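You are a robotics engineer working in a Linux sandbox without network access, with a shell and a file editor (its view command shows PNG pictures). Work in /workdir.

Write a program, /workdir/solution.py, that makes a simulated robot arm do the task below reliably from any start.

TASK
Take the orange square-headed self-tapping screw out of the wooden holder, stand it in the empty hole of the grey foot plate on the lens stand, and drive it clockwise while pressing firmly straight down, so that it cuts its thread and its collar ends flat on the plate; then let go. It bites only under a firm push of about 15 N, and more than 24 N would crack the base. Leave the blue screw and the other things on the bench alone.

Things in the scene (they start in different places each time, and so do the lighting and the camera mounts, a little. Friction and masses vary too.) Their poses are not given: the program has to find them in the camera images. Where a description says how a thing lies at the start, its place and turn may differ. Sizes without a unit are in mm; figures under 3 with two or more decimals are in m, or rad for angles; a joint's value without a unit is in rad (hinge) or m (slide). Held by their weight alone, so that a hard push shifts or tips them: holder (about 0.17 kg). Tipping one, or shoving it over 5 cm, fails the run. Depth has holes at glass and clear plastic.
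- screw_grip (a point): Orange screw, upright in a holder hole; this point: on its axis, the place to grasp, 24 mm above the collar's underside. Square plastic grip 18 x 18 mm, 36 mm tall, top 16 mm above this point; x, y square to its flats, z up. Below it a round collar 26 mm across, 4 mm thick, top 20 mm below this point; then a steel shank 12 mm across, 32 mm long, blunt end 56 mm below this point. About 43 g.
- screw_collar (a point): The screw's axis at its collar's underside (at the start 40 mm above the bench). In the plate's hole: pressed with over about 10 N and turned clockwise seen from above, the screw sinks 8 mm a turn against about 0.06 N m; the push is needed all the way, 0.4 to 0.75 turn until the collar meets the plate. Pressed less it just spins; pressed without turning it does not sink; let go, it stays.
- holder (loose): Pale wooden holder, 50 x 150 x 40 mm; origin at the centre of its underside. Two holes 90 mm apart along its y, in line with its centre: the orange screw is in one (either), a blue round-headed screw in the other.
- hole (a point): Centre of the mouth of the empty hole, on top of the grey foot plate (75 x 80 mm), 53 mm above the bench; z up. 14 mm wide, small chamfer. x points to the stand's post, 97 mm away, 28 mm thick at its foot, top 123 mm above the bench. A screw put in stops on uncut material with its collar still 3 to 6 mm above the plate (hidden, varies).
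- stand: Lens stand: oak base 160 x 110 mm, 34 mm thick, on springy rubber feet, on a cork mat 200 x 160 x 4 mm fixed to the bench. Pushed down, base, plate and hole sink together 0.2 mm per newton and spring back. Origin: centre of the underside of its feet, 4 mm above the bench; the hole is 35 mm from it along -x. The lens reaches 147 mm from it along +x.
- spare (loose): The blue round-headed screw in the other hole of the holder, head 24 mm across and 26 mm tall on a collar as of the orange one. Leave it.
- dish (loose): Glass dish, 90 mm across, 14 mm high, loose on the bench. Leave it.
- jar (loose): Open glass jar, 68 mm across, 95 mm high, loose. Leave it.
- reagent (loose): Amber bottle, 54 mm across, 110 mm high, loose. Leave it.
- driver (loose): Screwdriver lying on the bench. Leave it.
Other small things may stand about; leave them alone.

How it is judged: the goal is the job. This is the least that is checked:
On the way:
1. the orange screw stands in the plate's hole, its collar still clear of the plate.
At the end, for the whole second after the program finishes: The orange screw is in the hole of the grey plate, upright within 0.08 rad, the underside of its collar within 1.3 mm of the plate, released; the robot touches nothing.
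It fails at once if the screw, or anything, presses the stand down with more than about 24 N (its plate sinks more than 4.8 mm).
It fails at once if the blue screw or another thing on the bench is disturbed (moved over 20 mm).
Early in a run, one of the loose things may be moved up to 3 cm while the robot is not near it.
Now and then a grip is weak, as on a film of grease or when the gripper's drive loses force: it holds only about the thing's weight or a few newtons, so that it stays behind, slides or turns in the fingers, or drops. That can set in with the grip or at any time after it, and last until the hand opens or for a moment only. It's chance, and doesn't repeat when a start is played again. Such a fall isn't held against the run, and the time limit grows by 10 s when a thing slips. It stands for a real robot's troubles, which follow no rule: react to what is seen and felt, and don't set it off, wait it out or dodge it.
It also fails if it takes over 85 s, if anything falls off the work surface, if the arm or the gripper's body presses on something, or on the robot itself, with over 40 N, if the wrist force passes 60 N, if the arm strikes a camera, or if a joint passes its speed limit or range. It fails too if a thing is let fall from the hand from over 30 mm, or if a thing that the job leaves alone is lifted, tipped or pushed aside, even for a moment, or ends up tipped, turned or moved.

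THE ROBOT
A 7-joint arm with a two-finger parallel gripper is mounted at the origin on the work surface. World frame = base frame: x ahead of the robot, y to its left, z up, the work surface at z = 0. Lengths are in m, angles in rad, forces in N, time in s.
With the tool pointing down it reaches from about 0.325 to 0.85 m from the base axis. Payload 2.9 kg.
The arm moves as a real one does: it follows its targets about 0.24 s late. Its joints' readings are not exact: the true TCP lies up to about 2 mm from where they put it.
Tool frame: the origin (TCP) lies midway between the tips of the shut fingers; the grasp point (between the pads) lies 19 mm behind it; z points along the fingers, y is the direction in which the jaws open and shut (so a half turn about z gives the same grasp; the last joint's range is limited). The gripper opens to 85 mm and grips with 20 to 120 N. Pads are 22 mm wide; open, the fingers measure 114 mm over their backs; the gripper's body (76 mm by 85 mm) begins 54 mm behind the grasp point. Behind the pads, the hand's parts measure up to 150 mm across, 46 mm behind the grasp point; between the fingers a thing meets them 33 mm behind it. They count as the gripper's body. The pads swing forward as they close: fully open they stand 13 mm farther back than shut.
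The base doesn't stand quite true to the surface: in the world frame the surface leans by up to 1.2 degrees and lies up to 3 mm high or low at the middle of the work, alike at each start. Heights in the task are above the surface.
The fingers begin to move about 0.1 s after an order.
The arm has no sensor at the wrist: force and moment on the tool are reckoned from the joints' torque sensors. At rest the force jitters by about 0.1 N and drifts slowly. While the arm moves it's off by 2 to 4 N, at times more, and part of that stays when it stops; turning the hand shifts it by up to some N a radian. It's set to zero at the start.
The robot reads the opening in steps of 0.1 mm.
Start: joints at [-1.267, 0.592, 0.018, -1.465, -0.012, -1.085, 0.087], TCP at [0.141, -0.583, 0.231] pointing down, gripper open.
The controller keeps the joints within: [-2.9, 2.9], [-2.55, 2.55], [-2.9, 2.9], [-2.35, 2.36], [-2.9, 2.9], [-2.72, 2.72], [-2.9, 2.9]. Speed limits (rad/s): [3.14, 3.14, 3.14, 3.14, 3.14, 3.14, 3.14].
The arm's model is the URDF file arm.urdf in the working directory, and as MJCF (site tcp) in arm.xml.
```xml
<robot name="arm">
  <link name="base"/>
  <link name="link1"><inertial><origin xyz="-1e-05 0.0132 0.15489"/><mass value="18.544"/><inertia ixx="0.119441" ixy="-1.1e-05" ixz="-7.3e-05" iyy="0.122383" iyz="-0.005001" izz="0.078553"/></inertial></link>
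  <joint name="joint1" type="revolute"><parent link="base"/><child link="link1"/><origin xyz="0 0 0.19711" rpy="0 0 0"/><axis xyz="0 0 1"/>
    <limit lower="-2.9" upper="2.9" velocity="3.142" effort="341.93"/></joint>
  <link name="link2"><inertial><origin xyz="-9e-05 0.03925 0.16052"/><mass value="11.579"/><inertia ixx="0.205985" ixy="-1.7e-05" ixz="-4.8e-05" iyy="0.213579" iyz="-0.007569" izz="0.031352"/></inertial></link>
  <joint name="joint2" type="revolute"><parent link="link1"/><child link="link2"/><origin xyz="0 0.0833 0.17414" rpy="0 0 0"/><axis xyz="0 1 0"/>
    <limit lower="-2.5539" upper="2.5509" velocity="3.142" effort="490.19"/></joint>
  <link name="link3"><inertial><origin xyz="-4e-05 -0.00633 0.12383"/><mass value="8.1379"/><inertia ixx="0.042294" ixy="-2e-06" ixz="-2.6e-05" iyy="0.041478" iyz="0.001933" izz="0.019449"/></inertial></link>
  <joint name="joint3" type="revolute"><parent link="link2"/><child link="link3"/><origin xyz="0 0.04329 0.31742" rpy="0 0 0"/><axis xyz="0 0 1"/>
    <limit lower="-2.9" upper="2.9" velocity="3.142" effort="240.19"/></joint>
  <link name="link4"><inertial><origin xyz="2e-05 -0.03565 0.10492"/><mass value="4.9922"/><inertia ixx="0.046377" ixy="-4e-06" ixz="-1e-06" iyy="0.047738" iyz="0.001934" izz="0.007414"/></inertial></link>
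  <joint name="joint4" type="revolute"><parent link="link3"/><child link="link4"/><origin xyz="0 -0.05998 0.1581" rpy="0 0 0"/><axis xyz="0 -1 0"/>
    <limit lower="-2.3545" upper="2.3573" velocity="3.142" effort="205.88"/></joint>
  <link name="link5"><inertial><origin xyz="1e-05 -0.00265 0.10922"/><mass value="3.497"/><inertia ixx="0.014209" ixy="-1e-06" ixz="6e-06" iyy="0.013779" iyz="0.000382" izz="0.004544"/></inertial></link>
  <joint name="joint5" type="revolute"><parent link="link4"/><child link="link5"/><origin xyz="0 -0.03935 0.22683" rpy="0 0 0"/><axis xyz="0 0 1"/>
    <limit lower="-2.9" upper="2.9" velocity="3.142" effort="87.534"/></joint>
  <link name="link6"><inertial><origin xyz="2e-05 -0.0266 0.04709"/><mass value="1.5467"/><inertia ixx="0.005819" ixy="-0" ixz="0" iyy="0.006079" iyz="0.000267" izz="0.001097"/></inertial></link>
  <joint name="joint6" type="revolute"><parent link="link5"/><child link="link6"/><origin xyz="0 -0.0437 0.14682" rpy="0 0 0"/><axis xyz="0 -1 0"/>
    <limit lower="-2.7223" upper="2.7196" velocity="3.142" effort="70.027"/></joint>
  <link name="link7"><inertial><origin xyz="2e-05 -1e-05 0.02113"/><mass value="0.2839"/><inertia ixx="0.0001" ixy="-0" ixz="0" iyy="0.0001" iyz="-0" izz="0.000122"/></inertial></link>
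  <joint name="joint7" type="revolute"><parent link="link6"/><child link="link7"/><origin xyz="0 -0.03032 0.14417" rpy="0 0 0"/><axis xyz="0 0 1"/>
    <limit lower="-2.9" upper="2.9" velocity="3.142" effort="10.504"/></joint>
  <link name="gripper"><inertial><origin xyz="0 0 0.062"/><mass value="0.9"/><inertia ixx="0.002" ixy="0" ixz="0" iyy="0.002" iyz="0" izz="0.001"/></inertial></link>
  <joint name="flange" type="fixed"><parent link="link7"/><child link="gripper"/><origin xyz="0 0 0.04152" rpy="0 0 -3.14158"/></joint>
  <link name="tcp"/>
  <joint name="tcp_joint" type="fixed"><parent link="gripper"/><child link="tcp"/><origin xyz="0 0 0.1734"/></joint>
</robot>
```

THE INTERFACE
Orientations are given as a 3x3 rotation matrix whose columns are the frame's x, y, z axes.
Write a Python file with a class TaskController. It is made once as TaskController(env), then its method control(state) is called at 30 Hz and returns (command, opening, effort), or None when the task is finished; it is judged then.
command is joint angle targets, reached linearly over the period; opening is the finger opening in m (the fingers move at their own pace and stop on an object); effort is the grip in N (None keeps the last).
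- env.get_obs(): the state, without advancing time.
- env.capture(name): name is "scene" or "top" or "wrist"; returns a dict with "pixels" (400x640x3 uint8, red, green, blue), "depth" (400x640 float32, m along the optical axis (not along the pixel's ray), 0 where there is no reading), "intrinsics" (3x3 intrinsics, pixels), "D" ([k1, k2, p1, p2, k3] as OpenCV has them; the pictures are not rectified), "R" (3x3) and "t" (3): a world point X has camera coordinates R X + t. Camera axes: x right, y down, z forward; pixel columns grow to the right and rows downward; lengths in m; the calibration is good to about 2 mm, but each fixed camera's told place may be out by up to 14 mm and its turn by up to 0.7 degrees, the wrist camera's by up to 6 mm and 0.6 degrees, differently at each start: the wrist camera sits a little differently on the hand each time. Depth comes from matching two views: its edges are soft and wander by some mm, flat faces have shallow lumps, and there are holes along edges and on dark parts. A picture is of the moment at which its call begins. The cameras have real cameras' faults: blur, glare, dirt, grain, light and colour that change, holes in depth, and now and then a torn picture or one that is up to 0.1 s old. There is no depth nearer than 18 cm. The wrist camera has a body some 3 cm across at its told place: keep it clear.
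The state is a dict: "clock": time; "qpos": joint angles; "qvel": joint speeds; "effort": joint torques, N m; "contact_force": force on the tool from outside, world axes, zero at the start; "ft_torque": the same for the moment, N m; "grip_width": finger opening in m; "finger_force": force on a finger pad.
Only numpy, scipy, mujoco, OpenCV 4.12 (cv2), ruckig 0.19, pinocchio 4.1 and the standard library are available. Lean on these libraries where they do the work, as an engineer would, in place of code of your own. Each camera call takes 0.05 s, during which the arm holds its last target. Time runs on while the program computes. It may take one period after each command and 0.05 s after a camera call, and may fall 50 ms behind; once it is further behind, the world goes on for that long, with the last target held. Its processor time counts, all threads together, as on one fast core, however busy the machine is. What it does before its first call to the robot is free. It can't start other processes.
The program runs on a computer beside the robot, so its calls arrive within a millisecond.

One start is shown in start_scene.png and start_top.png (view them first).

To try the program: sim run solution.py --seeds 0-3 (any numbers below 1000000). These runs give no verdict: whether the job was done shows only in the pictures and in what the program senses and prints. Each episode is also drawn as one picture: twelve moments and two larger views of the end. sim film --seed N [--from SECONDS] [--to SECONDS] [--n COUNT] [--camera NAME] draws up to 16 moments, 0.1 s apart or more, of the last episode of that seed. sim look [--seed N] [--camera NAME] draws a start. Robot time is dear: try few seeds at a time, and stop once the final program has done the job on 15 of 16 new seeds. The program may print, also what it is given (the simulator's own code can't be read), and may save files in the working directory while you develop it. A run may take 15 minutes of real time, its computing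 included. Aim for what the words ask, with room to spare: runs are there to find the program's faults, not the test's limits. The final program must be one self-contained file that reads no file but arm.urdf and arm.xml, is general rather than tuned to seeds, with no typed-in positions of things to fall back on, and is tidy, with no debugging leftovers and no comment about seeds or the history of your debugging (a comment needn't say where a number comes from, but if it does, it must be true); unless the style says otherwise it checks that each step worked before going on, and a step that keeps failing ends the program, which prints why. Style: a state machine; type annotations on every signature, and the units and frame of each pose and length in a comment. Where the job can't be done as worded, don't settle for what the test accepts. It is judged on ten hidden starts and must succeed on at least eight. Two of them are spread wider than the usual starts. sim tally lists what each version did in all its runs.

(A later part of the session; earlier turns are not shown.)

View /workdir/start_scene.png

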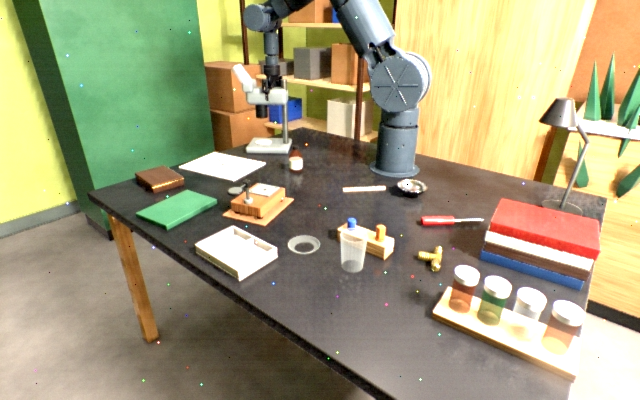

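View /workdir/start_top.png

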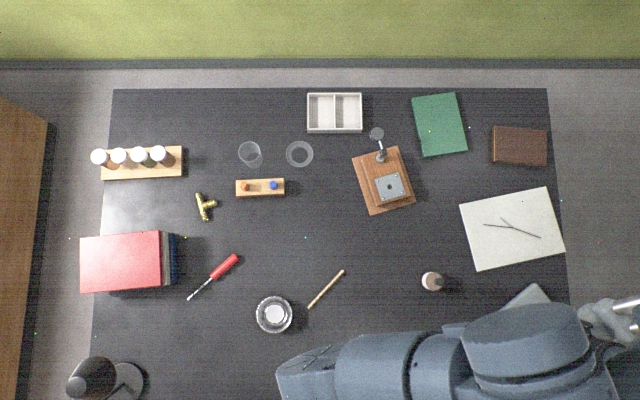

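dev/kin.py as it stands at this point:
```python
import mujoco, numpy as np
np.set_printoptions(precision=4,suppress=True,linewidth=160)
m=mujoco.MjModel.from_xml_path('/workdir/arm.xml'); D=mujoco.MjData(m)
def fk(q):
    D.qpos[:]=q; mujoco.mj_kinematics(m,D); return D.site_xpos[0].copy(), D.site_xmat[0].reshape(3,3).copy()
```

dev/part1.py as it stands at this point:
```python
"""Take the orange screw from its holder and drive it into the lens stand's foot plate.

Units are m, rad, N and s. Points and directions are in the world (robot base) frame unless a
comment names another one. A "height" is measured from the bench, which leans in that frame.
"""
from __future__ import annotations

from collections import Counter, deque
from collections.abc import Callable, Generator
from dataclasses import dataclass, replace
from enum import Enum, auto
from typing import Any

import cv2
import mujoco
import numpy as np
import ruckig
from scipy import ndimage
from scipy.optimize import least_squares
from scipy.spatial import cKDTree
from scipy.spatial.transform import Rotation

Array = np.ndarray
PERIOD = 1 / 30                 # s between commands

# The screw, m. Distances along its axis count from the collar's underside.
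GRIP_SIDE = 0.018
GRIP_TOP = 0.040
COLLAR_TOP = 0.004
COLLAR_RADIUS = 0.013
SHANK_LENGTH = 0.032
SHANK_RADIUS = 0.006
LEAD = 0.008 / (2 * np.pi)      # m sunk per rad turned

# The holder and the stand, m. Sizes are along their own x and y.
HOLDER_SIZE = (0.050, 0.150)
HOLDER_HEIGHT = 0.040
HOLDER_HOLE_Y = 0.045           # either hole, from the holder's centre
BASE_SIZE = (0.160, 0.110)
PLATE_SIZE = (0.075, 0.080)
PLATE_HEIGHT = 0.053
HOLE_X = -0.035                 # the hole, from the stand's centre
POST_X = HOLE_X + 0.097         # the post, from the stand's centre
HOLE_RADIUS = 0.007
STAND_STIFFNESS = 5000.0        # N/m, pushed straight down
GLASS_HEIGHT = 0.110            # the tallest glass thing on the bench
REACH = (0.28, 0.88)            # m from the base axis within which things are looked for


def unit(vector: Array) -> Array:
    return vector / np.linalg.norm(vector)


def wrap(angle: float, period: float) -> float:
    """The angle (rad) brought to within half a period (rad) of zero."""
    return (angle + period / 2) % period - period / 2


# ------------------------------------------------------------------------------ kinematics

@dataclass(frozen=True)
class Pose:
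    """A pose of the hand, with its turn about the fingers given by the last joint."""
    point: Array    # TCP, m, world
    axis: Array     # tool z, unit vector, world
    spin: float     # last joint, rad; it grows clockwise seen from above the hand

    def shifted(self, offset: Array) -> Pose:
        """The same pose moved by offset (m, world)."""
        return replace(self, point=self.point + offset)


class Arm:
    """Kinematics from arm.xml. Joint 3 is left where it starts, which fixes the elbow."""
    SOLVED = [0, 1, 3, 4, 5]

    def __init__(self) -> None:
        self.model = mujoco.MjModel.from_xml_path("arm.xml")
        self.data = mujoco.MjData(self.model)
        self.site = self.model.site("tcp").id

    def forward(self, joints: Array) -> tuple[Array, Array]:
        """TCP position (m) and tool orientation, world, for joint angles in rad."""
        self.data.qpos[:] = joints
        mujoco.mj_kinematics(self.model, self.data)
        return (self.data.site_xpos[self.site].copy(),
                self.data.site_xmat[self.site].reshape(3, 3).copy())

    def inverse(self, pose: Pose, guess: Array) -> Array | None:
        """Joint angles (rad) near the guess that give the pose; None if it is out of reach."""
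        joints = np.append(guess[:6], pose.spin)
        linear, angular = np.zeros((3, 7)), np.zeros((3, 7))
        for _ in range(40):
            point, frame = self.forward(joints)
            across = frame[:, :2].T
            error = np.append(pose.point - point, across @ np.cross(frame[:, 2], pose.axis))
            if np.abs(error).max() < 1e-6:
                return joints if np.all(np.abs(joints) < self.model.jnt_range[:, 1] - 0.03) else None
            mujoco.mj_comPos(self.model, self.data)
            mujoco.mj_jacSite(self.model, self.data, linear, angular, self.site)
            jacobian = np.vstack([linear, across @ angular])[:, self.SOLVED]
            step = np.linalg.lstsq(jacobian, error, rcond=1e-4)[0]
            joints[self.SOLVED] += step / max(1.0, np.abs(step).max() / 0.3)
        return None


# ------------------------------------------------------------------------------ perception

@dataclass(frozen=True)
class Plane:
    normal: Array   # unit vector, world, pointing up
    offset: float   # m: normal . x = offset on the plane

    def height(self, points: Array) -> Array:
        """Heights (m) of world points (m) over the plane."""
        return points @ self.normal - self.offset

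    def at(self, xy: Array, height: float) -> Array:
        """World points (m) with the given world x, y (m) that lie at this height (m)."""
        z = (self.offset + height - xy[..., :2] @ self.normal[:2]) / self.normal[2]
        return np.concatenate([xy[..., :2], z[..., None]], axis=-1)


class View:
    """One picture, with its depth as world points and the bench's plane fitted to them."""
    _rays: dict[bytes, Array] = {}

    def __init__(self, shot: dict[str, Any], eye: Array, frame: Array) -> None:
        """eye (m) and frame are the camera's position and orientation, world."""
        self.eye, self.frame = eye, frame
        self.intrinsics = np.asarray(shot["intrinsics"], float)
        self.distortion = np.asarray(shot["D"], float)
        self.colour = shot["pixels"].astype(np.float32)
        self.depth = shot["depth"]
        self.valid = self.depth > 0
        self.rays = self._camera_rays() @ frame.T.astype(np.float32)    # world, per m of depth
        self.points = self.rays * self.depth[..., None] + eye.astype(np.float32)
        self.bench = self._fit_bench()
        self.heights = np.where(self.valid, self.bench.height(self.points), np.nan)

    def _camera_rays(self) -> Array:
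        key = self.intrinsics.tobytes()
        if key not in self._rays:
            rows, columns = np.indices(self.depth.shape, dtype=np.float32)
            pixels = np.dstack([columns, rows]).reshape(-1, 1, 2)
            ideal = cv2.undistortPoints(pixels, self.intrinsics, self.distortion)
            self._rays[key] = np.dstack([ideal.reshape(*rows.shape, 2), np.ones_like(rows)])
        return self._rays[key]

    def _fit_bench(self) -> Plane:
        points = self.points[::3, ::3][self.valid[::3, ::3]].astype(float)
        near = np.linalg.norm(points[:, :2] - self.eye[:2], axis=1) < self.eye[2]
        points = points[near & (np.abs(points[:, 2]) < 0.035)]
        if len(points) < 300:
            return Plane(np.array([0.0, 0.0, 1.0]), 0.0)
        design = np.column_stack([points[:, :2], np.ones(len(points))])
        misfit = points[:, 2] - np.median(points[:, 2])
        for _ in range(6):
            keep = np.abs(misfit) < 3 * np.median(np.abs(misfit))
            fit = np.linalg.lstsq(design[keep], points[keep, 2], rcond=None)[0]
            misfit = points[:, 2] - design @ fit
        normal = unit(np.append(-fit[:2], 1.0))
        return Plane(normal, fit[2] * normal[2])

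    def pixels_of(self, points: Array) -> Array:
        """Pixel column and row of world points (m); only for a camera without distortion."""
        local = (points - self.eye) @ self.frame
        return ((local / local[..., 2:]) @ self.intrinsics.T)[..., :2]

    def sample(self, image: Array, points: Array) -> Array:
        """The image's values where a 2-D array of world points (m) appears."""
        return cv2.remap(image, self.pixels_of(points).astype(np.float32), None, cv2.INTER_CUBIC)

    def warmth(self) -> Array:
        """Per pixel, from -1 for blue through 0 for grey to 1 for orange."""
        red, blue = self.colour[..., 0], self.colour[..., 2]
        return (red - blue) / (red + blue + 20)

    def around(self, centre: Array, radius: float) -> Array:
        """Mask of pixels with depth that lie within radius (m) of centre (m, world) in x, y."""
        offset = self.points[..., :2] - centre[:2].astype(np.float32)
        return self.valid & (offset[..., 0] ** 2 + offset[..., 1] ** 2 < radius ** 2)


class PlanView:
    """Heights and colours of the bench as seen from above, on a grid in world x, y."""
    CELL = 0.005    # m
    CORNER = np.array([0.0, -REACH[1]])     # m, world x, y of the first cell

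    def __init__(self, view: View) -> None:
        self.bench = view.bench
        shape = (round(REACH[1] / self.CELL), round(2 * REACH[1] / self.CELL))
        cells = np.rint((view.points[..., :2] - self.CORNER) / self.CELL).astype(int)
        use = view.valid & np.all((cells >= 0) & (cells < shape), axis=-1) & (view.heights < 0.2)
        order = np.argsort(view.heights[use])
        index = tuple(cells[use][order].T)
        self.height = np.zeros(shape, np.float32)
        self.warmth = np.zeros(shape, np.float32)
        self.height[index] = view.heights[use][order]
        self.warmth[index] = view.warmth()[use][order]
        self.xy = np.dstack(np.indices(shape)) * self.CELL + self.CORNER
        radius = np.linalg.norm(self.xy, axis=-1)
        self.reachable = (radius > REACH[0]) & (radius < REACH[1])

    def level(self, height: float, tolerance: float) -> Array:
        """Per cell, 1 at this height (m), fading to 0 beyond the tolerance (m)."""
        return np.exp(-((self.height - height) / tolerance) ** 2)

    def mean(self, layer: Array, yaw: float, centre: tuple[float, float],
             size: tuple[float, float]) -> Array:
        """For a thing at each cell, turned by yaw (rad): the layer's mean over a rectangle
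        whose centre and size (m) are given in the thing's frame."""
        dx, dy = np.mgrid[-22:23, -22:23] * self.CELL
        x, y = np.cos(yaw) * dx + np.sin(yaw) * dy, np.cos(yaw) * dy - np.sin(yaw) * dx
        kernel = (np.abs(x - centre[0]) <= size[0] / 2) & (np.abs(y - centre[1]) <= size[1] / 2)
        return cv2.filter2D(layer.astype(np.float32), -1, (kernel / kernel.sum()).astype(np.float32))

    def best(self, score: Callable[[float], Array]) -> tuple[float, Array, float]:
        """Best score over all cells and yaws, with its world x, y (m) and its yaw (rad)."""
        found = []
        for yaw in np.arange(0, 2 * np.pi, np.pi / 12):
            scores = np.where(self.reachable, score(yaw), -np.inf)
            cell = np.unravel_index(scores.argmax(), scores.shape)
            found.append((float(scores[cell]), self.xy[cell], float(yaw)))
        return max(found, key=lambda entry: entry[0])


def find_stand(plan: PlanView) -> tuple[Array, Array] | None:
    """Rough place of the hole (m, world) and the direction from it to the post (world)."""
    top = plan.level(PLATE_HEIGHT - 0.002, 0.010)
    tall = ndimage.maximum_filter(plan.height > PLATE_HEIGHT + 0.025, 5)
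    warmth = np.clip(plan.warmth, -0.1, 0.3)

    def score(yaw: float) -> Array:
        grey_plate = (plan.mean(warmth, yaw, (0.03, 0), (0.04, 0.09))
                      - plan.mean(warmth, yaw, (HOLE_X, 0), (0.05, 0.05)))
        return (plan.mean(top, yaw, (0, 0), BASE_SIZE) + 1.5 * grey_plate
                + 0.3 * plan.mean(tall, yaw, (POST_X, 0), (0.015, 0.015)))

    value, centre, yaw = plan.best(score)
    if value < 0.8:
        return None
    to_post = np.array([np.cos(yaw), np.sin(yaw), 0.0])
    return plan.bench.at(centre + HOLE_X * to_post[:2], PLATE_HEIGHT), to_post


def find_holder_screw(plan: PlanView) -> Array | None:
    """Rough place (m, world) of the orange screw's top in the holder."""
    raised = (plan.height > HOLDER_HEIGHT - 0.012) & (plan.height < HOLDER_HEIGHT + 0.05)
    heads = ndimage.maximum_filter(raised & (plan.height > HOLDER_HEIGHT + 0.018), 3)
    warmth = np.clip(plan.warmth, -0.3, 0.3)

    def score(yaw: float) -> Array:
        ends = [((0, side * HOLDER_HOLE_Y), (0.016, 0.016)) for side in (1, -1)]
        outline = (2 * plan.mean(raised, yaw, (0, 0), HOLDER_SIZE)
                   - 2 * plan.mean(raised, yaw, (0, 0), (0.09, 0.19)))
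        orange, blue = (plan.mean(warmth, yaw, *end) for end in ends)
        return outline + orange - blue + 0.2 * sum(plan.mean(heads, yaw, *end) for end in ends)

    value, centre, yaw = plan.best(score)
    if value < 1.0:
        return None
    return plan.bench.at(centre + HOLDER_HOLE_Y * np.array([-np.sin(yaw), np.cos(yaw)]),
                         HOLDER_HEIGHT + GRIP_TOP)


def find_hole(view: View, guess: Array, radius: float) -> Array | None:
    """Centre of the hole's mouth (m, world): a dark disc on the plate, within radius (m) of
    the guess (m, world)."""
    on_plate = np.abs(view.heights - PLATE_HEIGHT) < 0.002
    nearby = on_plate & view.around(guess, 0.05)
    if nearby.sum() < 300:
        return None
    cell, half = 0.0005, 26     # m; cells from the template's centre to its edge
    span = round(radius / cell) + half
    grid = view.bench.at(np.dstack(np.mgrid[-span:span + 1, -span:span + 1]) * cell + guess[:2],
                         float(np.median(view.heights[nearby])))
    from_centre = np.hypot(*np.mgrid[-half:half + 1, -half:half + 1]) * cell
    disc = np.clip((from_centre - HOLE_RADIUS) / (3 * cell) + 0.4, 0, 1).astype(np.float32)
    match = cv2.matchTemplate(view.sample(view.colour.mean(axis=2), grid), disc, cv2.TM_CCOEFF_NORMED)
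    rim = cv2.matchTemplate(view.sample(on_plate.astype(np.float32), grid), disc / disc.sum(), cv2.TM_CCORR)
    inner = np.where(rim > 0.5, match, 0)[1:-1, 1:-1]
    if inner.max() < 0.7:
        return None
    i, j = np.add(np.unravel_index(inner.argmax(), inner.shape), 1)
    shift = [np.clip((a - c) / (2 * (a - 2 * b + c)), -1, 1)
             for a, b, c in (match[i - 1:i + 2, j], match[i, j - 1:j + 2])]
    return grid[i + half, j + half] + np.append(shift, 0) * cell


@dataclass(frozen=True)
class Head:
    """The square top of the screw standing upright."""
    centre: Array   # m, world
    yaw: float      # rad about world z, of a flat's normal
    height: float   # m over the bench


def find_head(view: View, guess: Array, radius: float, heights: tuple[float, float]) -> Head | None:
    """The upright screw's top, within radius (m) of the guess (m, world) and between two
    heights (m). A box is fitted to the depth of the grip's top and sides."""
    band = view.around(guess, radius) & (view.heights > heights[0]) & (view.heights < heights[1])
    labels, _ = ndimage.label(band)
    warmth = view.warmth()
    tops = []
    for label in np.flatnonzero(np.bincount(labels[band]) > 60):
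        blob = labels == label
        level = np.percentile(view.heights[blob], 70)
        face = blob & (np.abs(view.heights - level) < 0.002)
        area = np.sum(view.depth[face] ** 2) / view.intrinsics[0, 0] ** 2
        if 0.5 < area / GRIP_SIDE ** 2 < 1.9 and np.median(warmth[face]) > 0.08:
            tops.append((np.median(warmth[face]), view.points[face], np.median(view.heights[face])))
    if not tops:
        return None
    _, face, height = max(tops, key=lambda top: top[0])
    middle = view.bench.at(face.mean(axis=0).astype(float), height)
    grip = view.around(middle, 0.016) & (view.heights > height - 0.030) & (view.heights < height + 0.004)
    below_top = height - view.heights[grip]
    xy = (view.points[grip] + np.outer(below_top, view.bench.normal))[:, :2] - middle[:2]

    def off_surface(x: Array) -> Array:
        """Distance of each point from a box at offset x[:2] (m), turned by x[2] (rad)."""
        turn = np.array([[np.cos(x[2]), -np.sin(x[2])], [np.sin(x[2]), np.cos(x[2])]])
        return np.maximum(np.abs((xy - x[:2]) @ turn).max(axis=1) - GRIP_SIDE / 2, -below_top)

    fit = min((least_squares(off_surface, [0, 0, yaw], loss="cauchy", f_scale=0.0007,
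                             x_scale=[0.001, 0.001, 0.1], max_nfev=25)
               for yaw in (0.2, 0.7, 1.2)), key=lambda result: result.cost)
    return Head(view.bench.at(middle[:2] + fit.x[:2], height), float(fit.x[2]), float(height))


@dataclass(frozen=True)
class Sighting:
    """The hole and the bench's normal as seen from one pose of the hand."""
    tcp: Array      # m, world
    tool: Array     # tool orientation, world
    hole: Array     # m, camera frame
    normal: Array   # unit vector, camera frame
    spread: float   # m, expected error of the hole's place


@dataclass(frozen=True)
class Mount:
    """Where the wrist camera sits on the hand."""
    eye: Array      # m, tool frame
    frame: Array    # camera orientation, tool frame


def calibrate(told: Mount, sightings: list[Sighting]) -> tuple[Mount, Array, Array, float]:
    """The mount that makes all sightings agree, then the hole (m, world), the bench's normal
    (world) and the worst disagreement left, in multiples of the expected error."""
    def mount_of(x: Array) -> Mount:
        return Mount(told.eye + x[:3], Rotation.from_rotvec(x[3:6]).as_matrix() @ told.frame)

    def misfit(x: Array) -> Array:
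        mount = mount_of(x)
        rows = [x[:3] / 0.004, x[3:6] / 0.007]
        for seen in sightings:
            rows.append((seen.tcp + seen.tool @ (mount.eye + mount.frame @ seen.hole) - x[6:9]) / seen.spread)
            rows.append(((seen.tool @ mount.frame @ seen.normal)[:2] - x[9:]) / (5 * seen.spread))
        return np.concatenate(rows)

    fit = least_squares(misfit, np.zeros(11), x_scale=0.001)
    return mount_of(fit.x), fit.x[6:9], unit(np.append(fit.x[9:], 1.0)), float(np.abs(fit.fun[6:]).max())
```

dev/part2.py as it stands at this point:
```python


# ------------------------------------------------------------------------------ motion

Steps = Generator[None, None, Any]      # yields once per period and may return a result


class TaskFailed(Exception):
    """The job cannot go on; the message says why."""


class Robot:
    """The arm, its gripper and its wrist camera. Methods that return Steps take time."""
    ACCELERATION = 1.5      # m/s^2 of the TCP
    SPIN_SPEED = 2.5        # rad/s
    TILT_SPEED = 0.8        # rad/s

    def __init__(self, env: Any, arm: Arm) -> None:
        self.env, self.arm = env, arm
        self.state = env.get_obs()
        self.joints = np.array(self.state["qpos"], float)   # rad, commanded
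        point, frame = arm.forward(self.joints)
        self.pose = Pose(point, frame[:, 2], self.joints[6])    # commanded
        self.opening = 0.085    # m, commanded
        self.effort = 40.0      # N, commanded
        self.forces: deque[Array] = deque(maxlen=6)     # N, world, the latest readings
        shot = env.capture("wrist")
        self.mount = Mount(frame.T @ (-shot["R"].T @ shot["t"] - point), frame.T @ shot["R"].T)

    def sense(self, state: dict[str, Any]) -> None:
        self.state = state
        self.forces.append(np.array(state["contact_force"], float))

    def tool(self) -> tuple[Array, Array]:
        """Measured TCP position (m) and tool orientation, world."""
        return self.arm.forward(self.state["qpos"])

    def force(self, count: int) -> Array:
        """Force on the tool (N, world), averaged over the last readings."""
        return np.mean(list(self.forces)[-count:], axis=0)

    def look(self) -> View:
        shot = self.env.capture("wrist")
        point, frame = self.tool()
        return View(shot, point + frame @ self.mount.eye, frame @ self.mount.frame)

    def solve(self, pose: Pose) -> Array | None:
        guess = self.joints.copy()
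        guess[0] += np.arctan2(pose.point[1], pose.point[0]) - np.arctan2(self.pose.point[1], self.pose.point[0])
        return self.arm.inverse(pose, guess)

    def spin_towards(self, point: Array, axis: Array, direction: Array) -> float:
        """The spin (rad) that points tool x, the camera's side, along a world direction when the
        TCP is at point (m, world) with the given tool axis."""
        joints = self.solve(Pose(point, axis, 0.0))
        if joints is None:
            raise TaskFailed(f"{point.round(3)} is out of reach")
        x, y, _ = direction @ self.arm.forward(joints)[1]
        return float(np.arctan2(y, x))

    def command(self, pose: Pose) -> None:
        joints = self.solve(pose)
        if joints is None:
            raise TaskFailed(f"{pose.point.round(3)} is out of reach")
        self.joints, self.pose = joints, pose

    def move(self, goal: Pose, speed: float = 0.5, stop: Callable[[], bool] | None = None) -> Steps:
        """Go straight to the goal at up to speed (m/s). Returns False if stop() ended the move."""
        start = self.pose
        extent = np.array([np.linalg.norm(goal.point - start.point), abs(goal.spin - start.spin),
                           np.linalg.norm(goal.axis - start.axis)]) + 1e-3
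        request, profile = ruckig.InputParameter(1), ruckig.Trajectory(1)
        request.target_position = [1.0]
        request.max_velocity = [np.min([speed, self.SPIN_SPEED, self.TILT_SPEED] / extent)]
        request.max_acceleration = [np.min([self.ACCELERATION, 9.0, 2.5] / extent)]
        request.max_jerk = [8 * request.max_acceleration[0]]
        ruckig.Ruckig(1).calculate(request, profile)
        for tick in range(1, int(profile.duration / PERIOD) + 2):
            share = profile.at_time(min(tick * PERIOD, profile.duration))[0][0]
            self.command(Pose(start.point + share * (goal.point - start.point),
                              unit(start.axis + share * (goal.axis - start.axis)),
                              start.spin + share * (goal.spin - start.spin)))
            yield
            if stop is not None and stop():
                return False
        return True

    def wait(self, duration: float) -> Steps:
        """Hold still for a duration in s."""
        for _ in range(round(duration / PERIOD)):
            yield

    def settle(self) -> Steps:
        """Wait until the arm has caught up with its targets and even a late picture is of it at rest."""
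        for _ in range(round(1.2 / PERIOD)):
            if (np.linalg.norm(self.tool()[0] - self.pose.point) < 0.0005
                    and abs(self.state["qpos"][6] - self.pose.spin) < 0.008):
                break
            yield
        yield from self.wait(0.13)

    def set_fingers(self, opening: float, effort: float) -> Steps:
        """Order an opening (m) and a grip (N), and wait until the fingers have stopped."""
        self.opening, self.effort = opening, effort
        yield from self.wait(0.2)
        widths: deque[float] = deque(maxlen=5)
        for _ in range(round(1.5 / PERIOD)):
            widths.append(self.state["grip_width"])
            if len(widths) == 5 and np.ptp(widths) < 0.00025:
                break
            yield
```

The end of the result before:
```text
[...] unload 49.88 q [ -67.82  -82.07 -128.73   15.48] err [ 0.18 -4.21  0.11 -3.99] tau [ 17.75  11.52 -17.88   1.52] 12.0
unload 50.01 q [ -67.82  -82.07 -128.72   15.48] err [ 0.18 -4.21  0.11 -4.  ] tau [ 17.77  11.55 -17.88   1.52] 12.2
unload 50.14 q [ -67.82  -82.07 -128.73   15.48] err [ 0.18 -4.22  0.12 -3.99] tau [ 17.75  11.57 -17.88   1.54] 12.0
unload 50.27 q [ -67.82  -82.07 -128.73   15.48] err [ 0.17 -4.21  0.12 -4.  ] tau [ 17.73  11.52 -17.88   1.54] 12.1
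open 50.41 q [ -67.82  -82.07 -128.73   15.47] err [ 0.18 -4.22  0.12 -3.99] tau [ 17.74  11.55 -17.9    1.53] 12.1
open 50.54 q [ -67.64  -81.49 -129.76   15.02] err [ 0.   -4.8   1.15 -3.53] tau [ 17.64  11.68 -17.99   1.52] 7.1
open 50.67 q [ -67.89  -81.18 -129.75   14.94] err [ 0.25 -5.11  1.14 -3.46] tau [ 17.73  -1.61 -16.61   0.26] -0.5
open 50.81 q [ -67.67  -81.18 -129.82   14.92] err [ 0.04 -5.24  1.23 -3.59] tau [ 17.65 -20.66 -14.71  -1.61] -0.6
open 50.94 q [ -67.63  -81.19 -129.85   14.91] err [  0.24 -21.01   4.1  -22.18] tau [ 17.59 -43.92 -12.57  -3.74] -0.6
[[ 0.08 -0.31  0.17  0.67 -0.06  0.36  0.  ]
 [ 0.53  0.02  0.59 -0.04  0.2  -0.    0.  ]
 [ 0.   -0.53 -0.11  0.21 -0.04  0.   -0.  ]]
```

```bash
cd /workdir/dev; cat > t6.py <<'E'
from kin import *
import pickle
from scipy.optimize import least_squares
np.set_printoptions(precision=2,suppress=True,linewidth=180)
for f in ('p1_0','p1_1','p2_0'):
    log=pickle.load(open(f'../data/{f}.pkl','rb'))[0]
    log=[l for l in log if l['clock']<31]
    t=np.array([l['clock'] for l in log]);q=np.array([l['qpos'] for l in log]);c=np.array([l['cmd'] for l in log]);v=np.array([l['qvel'] for l in log])
    tau=[]
    for l in log:
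        D.qpos[:]=l['qpos'];D.qvel[:]=0;mujoco.mj_forward(m,D);tau.append(l['effort']-D.qfrc_bias)
    tau=np.array(tau)
    print(f)
    for j in range(6):
        a=(v[:,j]>.01)&(v[:,j]<.12);b=(v[:,j]<-.01)&(v[:,j]>-.12)
        print(j+1,'fric+ %.1f (%d) - %.1f (%d)'%(np.median(tau[a,j]) if a.any() else 0,a.sum(),np.median(tau[b,j]) if b.any() else 0,b.sum()),end='  ')
        # stuck phases: constant command for >0.5 s: dtau/dt / err
        r=[]
        for i in range(15,len(t)-6):
            if np.ptp(c[i-15:i+6,j])<1e-4 and np.ptp(q[i:i+6,j])<6e-5 and abs(c[i,j]-q[i,j])>3e-4: r.append((tau[i+5,j]-tau[i,j])/(t[i+5]-t[i])/(c[i,j]-q[i:i+6,j].mean())/1e3)
        print('Ki',np.percentile(r,[25,50,75]) if r else None,len(r))
log=pickle.load(open(f'../data/p2_0.pkl','rb'))[0]
L=[l for l in log if 48.4<l['clock']<50.4]
print('Kp',(L[-1]['effort']-L[0]['effort'])/((L[-1]['cmd']-L[-1]['qpos'])-(L[0]['cmd']-L[0]['qpos']))/1e3)
E
python3 t6.py
```

```text
p1_0
1 fric+ 22.5 (30) - 0.0 (0)  Ki None 0
2 fric+ 41.0 (65) - -47.3 (37)  Ki None 0
3 fric+ 15.0 (2) - -14.3 (5)  Ki [13.1  13.85 14.2 ] 53
4 fric+ 15.1 (41) - -16.1 (54)  Ki None 0
5 fric+ 5.9 (5) - -5.7 (7)  Ki [4.85 5.04 5.49] 27
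6 fric+ 6.7 (44) - -6.9 (57)  Ki None 0
p1_1
1 fric+ 24.3 (29) - 0.0 (0)  Ki [-0.08  0.    0.2 ] 17
2 fric+ 34.2 (21) - -47.7 (112)  Ki [29.56 29.67 29.77] 2
3 fric+ 15.2 (2) - -14.3 (2)  Ki [ 2.31 12.58 13.98] 162
4 fric+ 15.5 (19) - -14.7 (90)  Ki None 0
5 fric+ 6.1 (8) - -5.5 (7)  Ki [5.03 5.12 5.26] 12
6 fric+ 7.4 (99) - -6.6 (16)  Ki None 0
p2_0
1 fric+ 24.2 (31) - -20.1 (47)  Ki [ 1.28 18.68 19.52] 85
2 fric+ 44.9 (97) - -40.0 (66)  Ki None 0
3 fric+ 11.2 (8) - 4.2 (12)  Ki [13.29 13.73 14.5 ] 46
4 fric+ 16.5 (66) - -16.1 (125)  Ki None 0
5 fric+ 5.8 (28) - -5.7 (67)  Ki None 0
6 fric+ 7.0 (124) - -6.7 (54)  Ki None 0
Kp [ 6.1   6.99 -6.53  2.98  1.31  0.99  0.  ]
```

```bash
cd /workdir/dev; python3 - <<'E'
s=open('part1.py').read()
s=s.replace('''    def inverse(self''','''    def gravity(self, joints: Array) -> Array:
        """Joint torques (N m) that carry the arm's weight at these joint angles (rad)."""
        self.data.qpos[:] = joints
        mujoco.mj_forward(self.model, self.data)
        return self.data.qfrc_bias.copy()

    def inverse(self''')
s=s.replace('''    def around(self''','''    def redness(self) -> Array:
        """Per pixel, about 0 for grey, more for wood and more again for the orange screw."""
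        red, green = self.colour[..., 0], self.colour[..., 1]
        return (red - green) / (red + green + 20)

    def around(self''')
s=s.replace('''@dataclass(frozen=True)
class Sighting''','''def find_collar_in_hand(view: View, tcp: Array, tool: Array) -> float | None:
    """How far (m) the held screw's collar underside lies beyond the TCP (m, world) along the
    tool's z. There is no depth this near, so it goes by the two ends of the orange outline:
    the collar's near rim and the far edge of the grip's top."""
    reaches = np.arange(-0.002, 0.036, 0.0005)
    redness = view.redness()

    def along(x: float, z: float) -> Array:
        local = np.stack(np.meshgrid([x], np.linspace(-0.003, 0.003, 5), reaches + z), -1)[:, 0]
        return view.sample(redness, tcp + local @ tool.T).mean(axis=0)

    rim, top = COLLAR_RADIUS, GRIP_SIDE / 2
    steps = (along(rim - 0.0015, 0) - along(rim + 0.0015, 0)
             + along(-top + 0.0015, -GRIP_TOP) - along(-top - 0.0015, -GRIP_TOP))
    return float(reaches[steps.argmax()]) if steps.max() > 0.08 else None


@dataclass(frozen=True)
class Sighting''')
open('part1.py','w').write(s)
E
cat > t7.py <<'E'
import os,pickle,time,sys; os.chdir('/workdir')
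src=open('dev/part1.py').read().replace("    return float(reaches[steps","    print((steps[::3]*100).astype(int))\n    return float(reaches[steps")
exec(src)
np.set_printoptions(linewidth=200)
log,pics,e,f=pickle.load(open(f'data/p2_0.pkl','rb'));arm=Arm()
for c in pics[-8:]:
    p,R=arm.forward(c['st']['qpos']);print(c['tag'],find_collar_in_hand(View(c,p+R@e,R@f),p,R))
E
python3 t7.py
```

```text
[ 1  2  3  6 11 17 20 18 12  8  5  2  1  1  1  0  0  0  0  0  0  0  0  0  2  3]
pre 0.007000000000000001
[ 1  1  3  5  8 13 18 19 14  6  3  2  1  2  3  4  3  2  1  1  2  1  0  0  0  0]
grasp 0.008
[ 2  3  5  8 13 19 25 26 20 11  5  0 -2 -3 -2 -1  0 -1  0  0  0  0  0  0  0  0]
lift 0.008
[ 7 12 15 15 14 14 15 17 13  8  4  2  1  0  0  1  2  3  4  4  4  4  4  2  1  1]
hover 0.008
[ 2  4  7 10 13 15 17 18 15  9  4  2  1  0  1  1  2  2  1  1  1  1  1  1  0  0]
in 0.008
[ 2  4  7 10 13 15 17 18 15  9  3  2  1  0  0  1  2  2  1  1  1  2  1  1  0  0]
in 0.0085
[ 1  1  1  3  7 14 20 23 19 11  4  0  0  0  0  1  0  0  0  1  0  0  0  0  0  0]
end 0.0085
[  0  -3  -7 -10 -12 -12 -11  -9  -7  -4  -3  -1  -1  -1   0   0   0   0   0   0   0   0   0   1   1   2]
insp None
```

```bash
cd /workdir/dev; python3 - <<'E'
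s=open('part1.py').read()
s=s.replace("reaches = np.arange(-0.002, 0.036, 0.0005)","reaches = np.arange(0.004, 0.036, 0.0005)")
s=s.replace('''        self.xy = np.dstack''','''        no_depth = cv2.morphologyEx((~view.valid).astype(np.uint8), cv2.MORPH_OPEN, np.ones((9, 9))) > 0
        rays = view.rays[no_depth]
        depths = (GLASS_HEIGHT / 2 - view.bench.height(view.eye)) / (rays @ view.bench.normal)
        self.glass = (view.eye + rays * depths[:, None])[:, :2]     # m, world x, y
        self.xy = np.dstack''')
s=s.replace('''def find_stand(''','''class Obstacles:
    """What stands on the bench, as columns of points; glass counts as tall."""
    STEP = 0.01     # m between a column's points

    def __init__(self, plan: PlanView, shift: Array) -> None:
        """shift (m, world) is what the plan view's positions were found to be out by."""
        glass = np.unique(np.round(plan.glass / plan.CELL), axis=0) * plan.CELL
        solid = plan.height > 0.012
        xy = np.vstack([plan.xy[solid], glass])
        tops = np.append(plan.height[solid], np.full(len(glass), GLASS_HEIGHT))
        self.points = shift + np.vstack([plan.bench.at(xy[tops > drop], tops[tops > drop] - drop)
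                                         for drop in np.arange(0, tops.max(), self.STEP)])

    def clearance(self, points: Array, centre: Array, radius: float) -> float:
        """Least distance (m) from world points (m) to the obstacles, leaving out those within
        radius (m) of centre (m, world) in x, y."""
        distance = np.linalg.norm(self.points[:, :2] - centre[:2], axis=1)
        near = self.points[(distance > radius) & (distance < 0.4)]
        return float(cKDTree(near).query(points)[0].min()) if len(near) else np.inf


def find_stand(''')
s=s.replace('''def at(self, xy: Array, height: float)''','''def at(self, xy: Array, height: float | Array)''')
open('part1.py','w').write(s)

s=open('part2.py').read()
s=s.replace('''    TILT_SPEED = 0.8        # rad/s
''','''    TILT_SPEED = 0.8        # rad/s
    # The servos of joints 1 to 6, as identified from their torques.
    FRICTION = np.array([22.0, 43.0, 14.5, 16.0, 5.8, 6.8])             # N m
    SERVO_GAIN = np.array([4500, 7000, 3300, 3000, 1200, 1000.0])       # N m/rad
    SERVO_RESET = 0.24      # s, integral time
''')
s=s.replace('''        self.opening = 0.085''','''        self.preload = np.zeros(7)      # rad, added to the targets to take up friction
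        self.opening = 0.085''')
s=s.replace('''    def tool(self)''','''    def orders(self) -> tuple[Array, float, float]:
        """This period's joint targets (rad), finger opening (m) and grip (N)."""
        targets = self.joints + self.preload
        self.preload *= np.exp(-PERIOD / self.SERVO_RESET)
        return targets, self.opening, self.effort

    def tool(self)''')
s=s.replace('''    def move(self''','''    def take_up_friction(self, direction: Array) -> None:
        """Load each resting joint almost to its breakaway torque for a move along a world
        direction. Otherwise joints that reverse start late and the TCP strays sideways."""
        ahead = self.solve(self.pose.shifted(0.02 * unit(direction)))
        if ahead is None:
            return
        travel = (ahead - self.joints)[:6]
        load = (self.state["effort"] - self.arm.gravity(self.state["qpos"]))[:6]
        missing = np.maximum(0.9 * self.FRICTION - load * np.sign(travel), 0) * np.sign(travel)
        self.preload[:6] = np.where(np.abs(travel) > 3e-4, missing / self.SERVO_GAIN, 0)

    def glide(self, goal: Pose, speed: float, stop: Callable[[], bool] | None = None) -> Steps:
        """As move, for a start from rest that has to keep close to its line."""
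        self.take_up_friction(goal.point - self.pose.point)
        return (yield from self.move(goal, speed, stop))

    def move(self''')
s+='''
    def close_fingers(self, effort: float) -> Steps:
        """Shut on the screw's grip with this effort (N), slowly over the last millimetres."""
        self.effort = effort
        for self.opening in np.linspace(GRIP_SIDE + 0.008, GRIP_SIDE - 0.004, 12):
            yield
        yield from self.set_fingers(0.0, effort)

    def holds_screw(self) -> bool:
        return abs(self.state["grip_width"] - GRIP_SIDE) < 0.010

    def grips_firmly(self) -> bool:
        """Whether the pads lie on the grip's flats and press as ordered."""
        return (abs(self.state["grip_width"] - GRIP_SIDE) < 0.002
                and self.state["finger_force"] > 0.5 * self.effort)

    def hand_outline(self, pose: Pose) -> Array | None:
        """World points (m) on the outside of the partly open hand and its camera at a pose."""
        joints = self.solve(pose)
        if joints is None:
            return None
        point, frame = self.arm.forward(joints)
        # m, tool frame: distance behind the TCP, half thickness along x, half width along y
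        sections = [(0.0, 0.011, 0.028), (0.02, 0.011, 0.032), (0.04, 0.016, 0.042), (0.065, 0.02, 0.068),
                    (0.09, 0.038, 0.068), (0.13, 0.04, 0.045), (0.18, 0.045, 0.045), (0.25, 0.06, 0.06)]
        local = [(i * x, j * y, -z) for z, x, y in sections for i in (-1, 0, 1) for j in (-1, 0, 1)]
        camera = self.mount.eye + 0.02 * np.vstack([np.eye(3), -np.eye(3)])
        return point + np.vstack([local, camera]) @ frame.T
'''
open('part2.py','w').write(s)
E
cat > part3.py <<'E'


# ------------------------------------------------------------------------------ the task

GRIP_EFFORT = 50.0      # N
PREGRASP_OPENING = 0.040    # m
GRASP_REACH = 0.006     # m from the TCP down to the collar's underside: tips just over the collar
VIEW_DISTANCE = 0.055   # m from the TCP down to the screw's top, far enough for depth
CARRY_HEIGHT = 0.125    # m from the bench to the screw's blunt end
SPIN_LIMIT = 2.8        # rad either way
PUSH = 16.5             # N while driving
PUSH_LIMIT = 21.0       # N at which the hand backs off
TURN_SPEED = 0.7        # rad/s while driving
SEAT_TORQUE = 0.35      # N m, well over the cutting torque and the reading's error
SEATED_GAP = 0.0006     # m between collar and plate that still counts as seated
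MAX_VISITS = 5          # to any one state


class State(Enum):
    SURVEY = auto()         # find the stand and the holder roughly
    CALIBRATE = auto()      # sight the hole from several sides, which also places the wrist camera
    FIND_SCREW = auto()     # measure the screw in the holder
    GRASP = auto()          # take the upright screw by its flats
    LIFT = auto()           # draw it out of the holder
    CARRY = auto()          # bring it over the hole
    INSERT = auto()         # lower it onto the uncut material
    DRIVE = auto()          # press and turn
    RELEASE = auto()        # let go and rise
    INSPECT = auto()        # measure the gap under the collar
    SEARCH = auto()         # look for a screw that has been lost
    DONE = auto()


class TaskController:
    """Each state is a method that takes some periods and returns the next state."""

    def __init__(self, env: Any) -> None:
        self.env = env
        self.robot = Robot(env, Arm())
        self.up = np.array([0.0, 0.0, 1.0])     # the bench's normal, world
        self.plan: PlanView
        self.obstacles: Obstacles
        self.hole: Array        # m, world: centre of the hole's mouth
        self.to_post: Array     # unit vector, world: from the hole to the post
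        self.holder_top: Array  # m, world: where the screw's top is when it is in the holder
        self.head: Head         # the upright screw, as last seen
        self.in_plate = False   # whether the screw stands in the plate's hole
        self.tip: Array         # m, tool frame: the held screw's blunt end
        self.collar_seen: float | None = None   # m, tool z: the camera's reading at the grasp
        self.tare = np.zeros(3)     # N, world: the force reading out of contact
        self.steps = self.run()

    def control(self, state: dict[str, Any]) -> tuple[Array, float, float] | None:
        self.robot.sense(state)
        try:
            next(self.steps)
        except StopIteration:
            return None
        return self.robot.orders()

    def run(self) -> Steps:
        state, visits = State.SURVEY, Counter()
        try:
            while state is not State.DONE:
                visits[state] += 1
                if visits[state] > MAX_VISITS:
                    raise TaskFailed(f"no success after {MAX_VISITS} tries")
                self.report(state.name)
                state = yield from getattr(self, state.name.lower())()
            self.report("the screw is seated and released")
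        except TaskFailed as failure:
            self.report(f"giving up in {state.name}: {failure}")

    def report(self, message: str) -> None:
        print(f"{self.robot.state['clock']:5.1f} s  {message}")

    # -------------------------------------------------------------------------- helpers

    def height(self, point: Array) -> float:
        """Height (m) of a world point (m) over the bench."""
        return float((point - self.hole) @ self.up) + PLATE_HEIGHT

    def upright(self, point: Array, spin: float) -> Pose:
        """The hand square to the bench with its TCP at point (m, world) and this spin (rad)."""
        return Pose(point, -self.up, spin)

    def travel(self, goal: Pose) -> Steps:
        """Take the empty hand to the goal, over everything on the bench, and let it settle."""
        robot = self.robot
        if np.linalg.norm((goal.point - robot.pose.point)[:2]) > 0.05:
            for pose in (robot.pose, goal):
                rise = max(0.0, 0.15 - self.height(pose.point))
                if rise > 0:
                    yield from robot.move(pose.shifted(rise * self.up))
        yield from robot.move(goal)
        yield from robot.settle()

    def push(self) -> float:
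        """How hard (N) the tool presses down."""
        return float((self.robot.force(3) - self.tare) @ self.up)

    def sight_head(self, guess: Array, radius: float) -> Steps:
        """The upright screw near the guess for its top (m, world), averaged over three pictures
        that agree; None if it is not within radius (m)."""
        level, heads = self.height(guess), []
        for attempt in range(6):
            head = find_head(self.robot.look(), guess, radius, (level - 0.007, level + 0.007))
            yield
            heads += [head] if head else []
            if attempt == 2 and not heads:
                return None
            agreed = [other for other in heads if np.linalg.norm(other.centre - heads[-1].centre) < 0.0015]
            if len(agreed) == 3:
                return Head(np.mean([one.centre for one in agreed], axis=0),
                            float(np.angle(sum(np.exp(4j * one.yaw) for one in agreed))) / 4,
                            float(np.mean([one.height for one in agreed])))
        return None

    def sight_hole(self, radius: float) -> Steps:
        """The hole (m, world) within radius (m) of where it is expected, from two pictures that
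        agree, and the last of them; None if it is not seen."""
        earlier = None
        for _ in range(5):
            view = self.robot.look()
            hole = find_hole(view, self.hole, radius)
            yield
            if hole is not None and earlier is not None and np.linalg.norm(hole - earlier) < 0.0004:
                return (hole + earlier) / 2, view
            earlier = hole
        return None

    def sight_slide(self) -> Steps:
        """How far (m) the screw has slid down in the fingers since it was grasped."""
        readings = []
        for _ in range(2):
            readings.append(find_collar_in_hand(self.robot.look(), *self.robot.tool()))
            yield
        if None in readings or self.collar_seen is None:
            return 0.0
        return max(0.0, min(readings) - self.collar_seen)

    # -------------------------------------------------------------------------- states

    def survey(self) -> Steps:
        shot = self.env.capture("top")
        self.plan = PlanView(View(shot, -shot["R"].T @ shot["t"], shot["R"].T))
        stand, screw = find_stand(self.plan), find_holder_screw(self.plan)
        yield
        if stand is None or screw is None:
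            self.report("the stand or the holder is not in sight")
            return State.SURVEY
        (self.hole, self.to_post), self.holder_top = stand, screw
        yield from self.robot.move(self.robot.pose.shifted(0.15 * self.up))
        return State.CALIBRATE

    def calibrate(self) -> Steps:
        """Turning the hand shows the camera's error across the tool axis; tilting it, along."""
        robot, rough, sightings = self.robot, self.hole, []
        sideways = unit(np.cross(self.up, self.hole))
        tilted = unit(0.36 * np.copysign(1, sideways @ self.to_post) * sideways - self.up)
        yield from robot.move(Pose(self.hole - 0.15 * tilted, tilted, 2.1), speed=0.7)
        for axis, spin, spread in ((tilted, 2.1, 5e-4), (-self.up, 2.1, 2e-4),
                                   (-self.up, 0.0, 2e-4), (-self.up, -2.1, 2e-4)):
            yield from robot.move(Pose(self.hole - 0.1 * axis, axis, spin))
            yield from robot.settle()
            seen = yield from self.sight_hole(0.045)
            if seen is None:
                self.report("the hole is not in sight")
                return State.CALIBRATE
            self.hole, view = seen
            sightings.append(Sighting(*robot.tool(), (self.hole - view.eye) @ view.frame,
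                                      view.bench.normal @ view.frame, spread))
        mount, hole, up, misfit = calibrate(robot.mount, sightings)
        if misfit > 5:
            self.report("the sightings of the hole disagree")
            return State.CALIBRATE
        robot.mount, self.hole, self.up = mount, hole, up
        self.obstacles = Obstacles(self.plan, hole - rough)
        self.holder_top = self.holder_top + hole - rough
        self.holder_top += (HOLDER_HEIGHT + GRIP_TOP - self.height(self.holder_top)) * up
        return State.FIND_SCREW

    def find_screw(self) -> Steps:
        self.robot.opening = PREGRASP_OPENING
        yield from self.travel(self.upright(self.holder_top + 0.075 * self.up, 0.0))
        head = yield from self.sight_head(self.holder_top, 0.07)
        if head is None:
            self.report("the screw is not in the holder")
            return State.SEARCH
        self.head, self.holder_top, self.in_plate = head, head.centre, False
        return State.GRASP

    def grasp_spin(self) -> float:
        """The spin (rad) that puts the pads on two flats: in the plate the one that leaves the
        most to turn, elsewhere the one that keeps the hand clearest of other things."""
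        robot, head = self.robot, self.head
        point = head.centre - (GRIP_TOP - GRASP_REACH) * self.up
        flat = np.array([np.cos(head.yaw), np.sin(head.yaw), 0.0])
        spins = wrap(robot.spin_towards(point, -self.up, flat), np.pi / 2) + np.arange(-2, 3) * np.pi / 2
        spins = spins[np.abs(spins) < SPIN_LIMIT]
        if self.in_plate:
            return float(spins[0])

        def merit(spin: float) -> float:
            room = self.obstacles.clearance(robot.hand_outline(self.upright(point, spin))[9:], point, 0.035)
            return min(room, 0.03) - 0.001 * abs(spin + 0.8)

        return float(max(spins, key=merit))

    def grasp(self) -> Steps:
        robot, first = self.robot, self.head
        spin = self.grasp_spin()
        robot.opening = PREGRASP_OPENING
        yield from self.travel(self.upright(first.centre + VIEW_DISTANCE * self.up, spin))
        head = yield from self.sight_head(first.centre, 0.025)
        if head is None or np.linalg.norm(head.centre - first.centre) > 0.003:
            self.report("the screw is not where it was")
            return State.INSPECT if self.in_plate else State.FIND_SCREW
        centre = (head.centre + first.centre) / 2
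        goal = self.upright(centre - (GRIP_TOP - GRASP_REACH) * self.up,
                            spin - wrap(head.yaw - first.yaw, np.pi / 2) / 2)
        yield from robot.glide(goal.shifted(0.04 * self.up), 0.15)
        self.tare = robot.force(6)
        if not (yield from robot.move(goal, 0.05, stop=lambda: self.push() > 8)):
            self.report("the fingers met something on the way down")
            return State.RELEASE
        yield from robot.settle()
        self.tare = robot.force(4)
        point, frame = robot.tool()
        self.tip = np.array([(centre - point) @ frame[:, 0], 0.0, GRASP_REACH + SHANK_LENGTH])
        yield from robot.close_fingers(GRIP_EFFORT)
        if not robot.grips_firmly():
            self.report("the grip is not firm")
            return State.RELEASE
        self.collar_seen = find_collar_in_hand(robot.look(), *robot.tool())
        return State.DRIVE if self.in_plate else State.LIFT

    def lift(self) -> Steps:
        """The grip is checked while the holder still guides the shank, so a slip does no harm."""
        robot, start = self.robot, self.robot.pose
        yield from robot.glide(start.shifted(0.02 * self.up), 0.04)
        yield from robot.wait(0.4)
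        slide = yield from self.sight_slide()
        if slide > 0.004 or not robot.grips_firmly():
            self.report("the screw slips in the fingers")
            yield from robot.settle()
            self.tare = robot.force(4)
            yield from robot.glide(start.shifted((slide + 0.002) * self.up), 0.02, stop=lambda: self.push() > 5)
            return State.RELEASE
        yield from robot.move(start.shifted(0.04 * self.up), 0.06)
        return State.CARRY

    def carry(self) -> Steps:
        robot = self.robot
        over_hole = self.upright(self.hole + (self.tip[2] + 0.04) * self.up, -SPIN_LIMIT)
        waypoints = [pose.shifted((CARRY_HEIGHT + self.tip[2] - self.height(pose.point)) * self.up)
                     for pose in (robot.pose, over_hole)] + [over_hole]
        for pose in waypoints:
            if not (yield from robot.move(pose, 0.35, stop=lambda: not robot.holds_screw())):
                self.report("the screw has left the fingers")
                return State.SEARCH
        yield from robot.settle()
        return State.INSERT

    def lower(self, pose: Pose, speed: float) -> Steps:
        """Go down to the pose at speed (m/s). Returns False, halted, on meeting resistance."""
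        robot = self.robot
        if (yield from robot.move(pose, speed, stop=lambda: self.push() > 5 or not robot.holds_screw())):
            return True
        robot.command(robot.pose.shifted(((robot.tool()[0] - robot.pose.point) @ self.up) * self.up))
        return False

    def insert(self) -> Steps:
        """Lower the screw into the hole; where it stops on the rim, try again a little aside."""
        robot = self.robot
        slide = yield from self.sight_slide()
        seen = yield from self.sight_hole(0.006)
        target = self.hole if seen is None else (self.hole + seen[0]) / 2
        tip = robot.tool()[1] @ (self.tip + [0, 0, slide])
        at_mouth = replace(robot.pose, point=target - tip)
        ring = [0.0018 * np.array([np.cos(angle), np.sin(angle), 0]) for angle in np.arange(6) * np.pi / 3]
        for aside in [np.zeros(3)] + ring:
            mouth = at_mouth.shifted(aside)
            yield from robot.glide(mouth.shifted((0.005 + slide / 3) * self.up), 0.06)
            yield from robot.settle()
            self.tare = robot.force(4)
            for depth, speed in ((0.006, 0.009), (0.022, 0.016), (SHANK_LENGTH + slide + 0.004, 0.008)):
                if not (yield from self.lower(mouth.shifted(-depth * self.up), speed)):
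                    break
            if not robot.holds_screw():
                self.report("the screw has left the fingers")
                return State.SEARCH
            slid = yield from self.sight_slide()
            depth = (mouth.point - robot.tool()[0]) @ self.up + slid - slide
            if depth > 0.015:
                self.in_plate = True
                sound = depth > 0.023 and slid < 0.004 and robot.grips_firmly()
                return State.DRIVE if sound else State.RELEASE
            self.report("the screw stands on the hole's rim")
        raise TaskFailed("the screw does not enter the hole")

    def drive(self) -> Steps:
        """Press, then turn while feeding down at the thread's lead, until the collar stops it."""
        robot = self.robot
        floor = (robot.pose.point - self.hole) @ self.up - 0.018    # m over the plate, for the TCP

        def feed(turn: float) -> bool:
            """One period's turn (rad) and descent; False if driving cannot go on."""
            speed = np.clip(0.0004 * (PUSH - self.push()), -0.001, 0.004)
            pose = robot.pose.shifted(-(speed * PERIOD + LEAD * turn) * self.up)
            robot.command(replace(pose, spin=pose.spin + turn))
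            return (self.push() < PUSH_LIMIT and robot.grips_firmly() and pose.spin + turn < SPIN_LIMIT
                    and (pose.point - self.hole) @ self.up > floor)

        going = True
        while going and self.push() < PUSH - 1.5:
            going = feed(0.0)
            yield
        torques = deque(maxlen=3)
        at_rest = robot.state["ft_torque"] @ self.up
        while going:
            going = feed(TURN_SPEED * PERIOD)
            yield
            torques.append(robot.state["ft_torque"] @ self.up - at_rest)
            going = going and np.mean(torques) < SEAT_TORQUE
        robot.command(replace(robot.pose, spin=robot.state["qpos"][6]))
        return State.RELEASE

    def release(self) -> Steps:
        robot = self.robot
        if self.push() > 3:
            yield from robot.glide(robot.pose.shifted(0.004 * self.up), 0.02)
            yield from robot.wait(0.3)
        yield from robot.set_fingers(PREGRASP_OPENING, GRIP_EFFORT)
        yield from robot.glide(robot.pose.shifted((GRIP_TOP + VIEW_DISTANCE - GRASP_REACH) * self.up), 0.15)
        return State.INSPECT if self.in_plate else State.FIND_SCREW

    def inspect(self) -> Steps:
        robot = self.robot
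        top = self.hole + (GRIP_TOP + 0.002) * self.up
        yield from self.travel(self.upright(top + VIEW_DISTANCE * self.up, robot.pose.spin))
        head = yield from self.sight_head(top, 0.02)
        if head is None or np.linalg.norm((head.centre - top)[:2]) > 0.004:
            self.report("the screw is not in the plate's hole")
            return State.SEARCH
        view = robot.look()
        plate = view.heights[view.around(self.hole, 0.034) & ~view.around(self.hole, 0.018)]
        gap = head.height - GRIP_TOP - np.median(plate[np.abs(plate - PLATE_HEIGHT) < 0.004])
        self.report(f"the collar is {gap * 1000:.1f} mm over the plate")
        self.head, self.in_plate = head, True
        return State.DONE if gap < SEATED_GAP else State.GRASP

    def search(self) -> Steps:
        yield from self.robot.wait(1.0)
        self.robot.look()
        raise TaskFailed("the screw is lost")
E
cat > log_tail.py <<'E'

import pickle as _pk, os as _os, traceback as _tb
_Base=TaskController
class _Env:
    def __init__(s,e): s.e=e; s.pics=[]; s.owner=None
    def get_obs(s): return s.e.get_obs()
    def capture(s,n):
        c=s.e.capture(n); o=s.owner
        s.pics.append(dict(c,depth=c['depth'],name=n,st=o.robot.state if o else None,tag=o.tag if o else '')); return c
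class TaskController(_Base):
    def __init__(s,env):
        s.tag='';s.log=[];e=_Env(env);_Base.__init__(s,e);e.owner=s
    def report(s,m):
        if m.isupper(): s.tag=m
        _Base.report(s,m)
    def control(s,st):
        try: o=_Base.control(s,st)
        except Exception: print(_tb.format_exc()); o=None
        if o is not None and st['clock']>94: o=None
        if o is None:
            n=len([f for f in _os.listdir('data') if f.startswith('r_')])
            _pk.dump(dict(log=s.log,pics=s.env.pics,eye=s.robot.mount.eye,frame=s.robot.mount.frame,hole=getattr(s,'hole',None),up=s.up),open(f'data/r_{n}.pkl','wb')); print('log',n)
        else: s.log.append(dict(st,cmd=s.robot.joints.copy(),tag=s.tag,tare=s.tare.copy()))
        return o
E
cat > build.sh <<'E'
cd /workdir/dev; cat part1.py part2.py part3.py > ../solution.py; cat ../solution.py log_tail.py > logged.py
E
cat > show.py <<'E'
from kin import *
import pickle,sys
np.set_printoptions(precision=1,suppress=True,linewidth=160)
d=pickle.load(open(f'/workdir/data/r_{sys.argv[1]}.pkl','rb'));tags=sys.argv[2].split(',');k=int(sys.argv[3])
t0,t1=(float(sys.argv[4]),float(sys.argv[5])) if len(sys.argv)>4 else (0,999)
for l in [l for l in d['log'] if l['tag'] in tags and t0<l['clock']<t1][::k]:
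    p=fk(l['qpos'])[0];c=fk(l['cmd'])[0]
    print(l['tag'][:4],'%.2f z=%.2f'%(l['clock'],(p-d['hole'])@d['up']*1e3),'err',(c-p)*1e3,'q7 %.2f %.2f'%(l['qpos'][6],l['cmd'][6]),'F',l['contact_force']-l['tare'],'tz %.2f e7 %.2f'%(l['ft_torque'][2],l['effort'][6]),'w %.1f %.0f'%(l['grip_width']*1e3,l['finger_force']))
E
sh build.sh; cd ..; sim run dev/logged.py --seeds 2
```

```text
seed 2: ran (51.63 s, 0.78 s of it while the program computed)
  peaks (forces smoothed over 0.04 s; joint_speed as a share of its limit): {'wrist_N': 18.85, 'joint_speed': 0.79}
  printed:
      0.1 s  SURVEY
      1.6 s  CALIBRATE
     11.5 s  FIND_SCREW
     13.8 s  GRASP
     18.8 s  the grip is not firm
     18.8 s  RELEASE
     20.1 s  FIND_SCREW
     21.7 s  GRASP
     26.9 s  LIFT
     28.7 s  CARRY
     32.0 s  INSERT
     37.8 s  DRIVE
     47.2 s  RELEASE
     49.1 s  INSPECT
     50.2 s  the collar is 0.2 mm over the plate
     50.2 s  the screw is seated and released
    log 0
seed 2 drawn, picture: /workdir/pics/film_7_2.png
1 run
```

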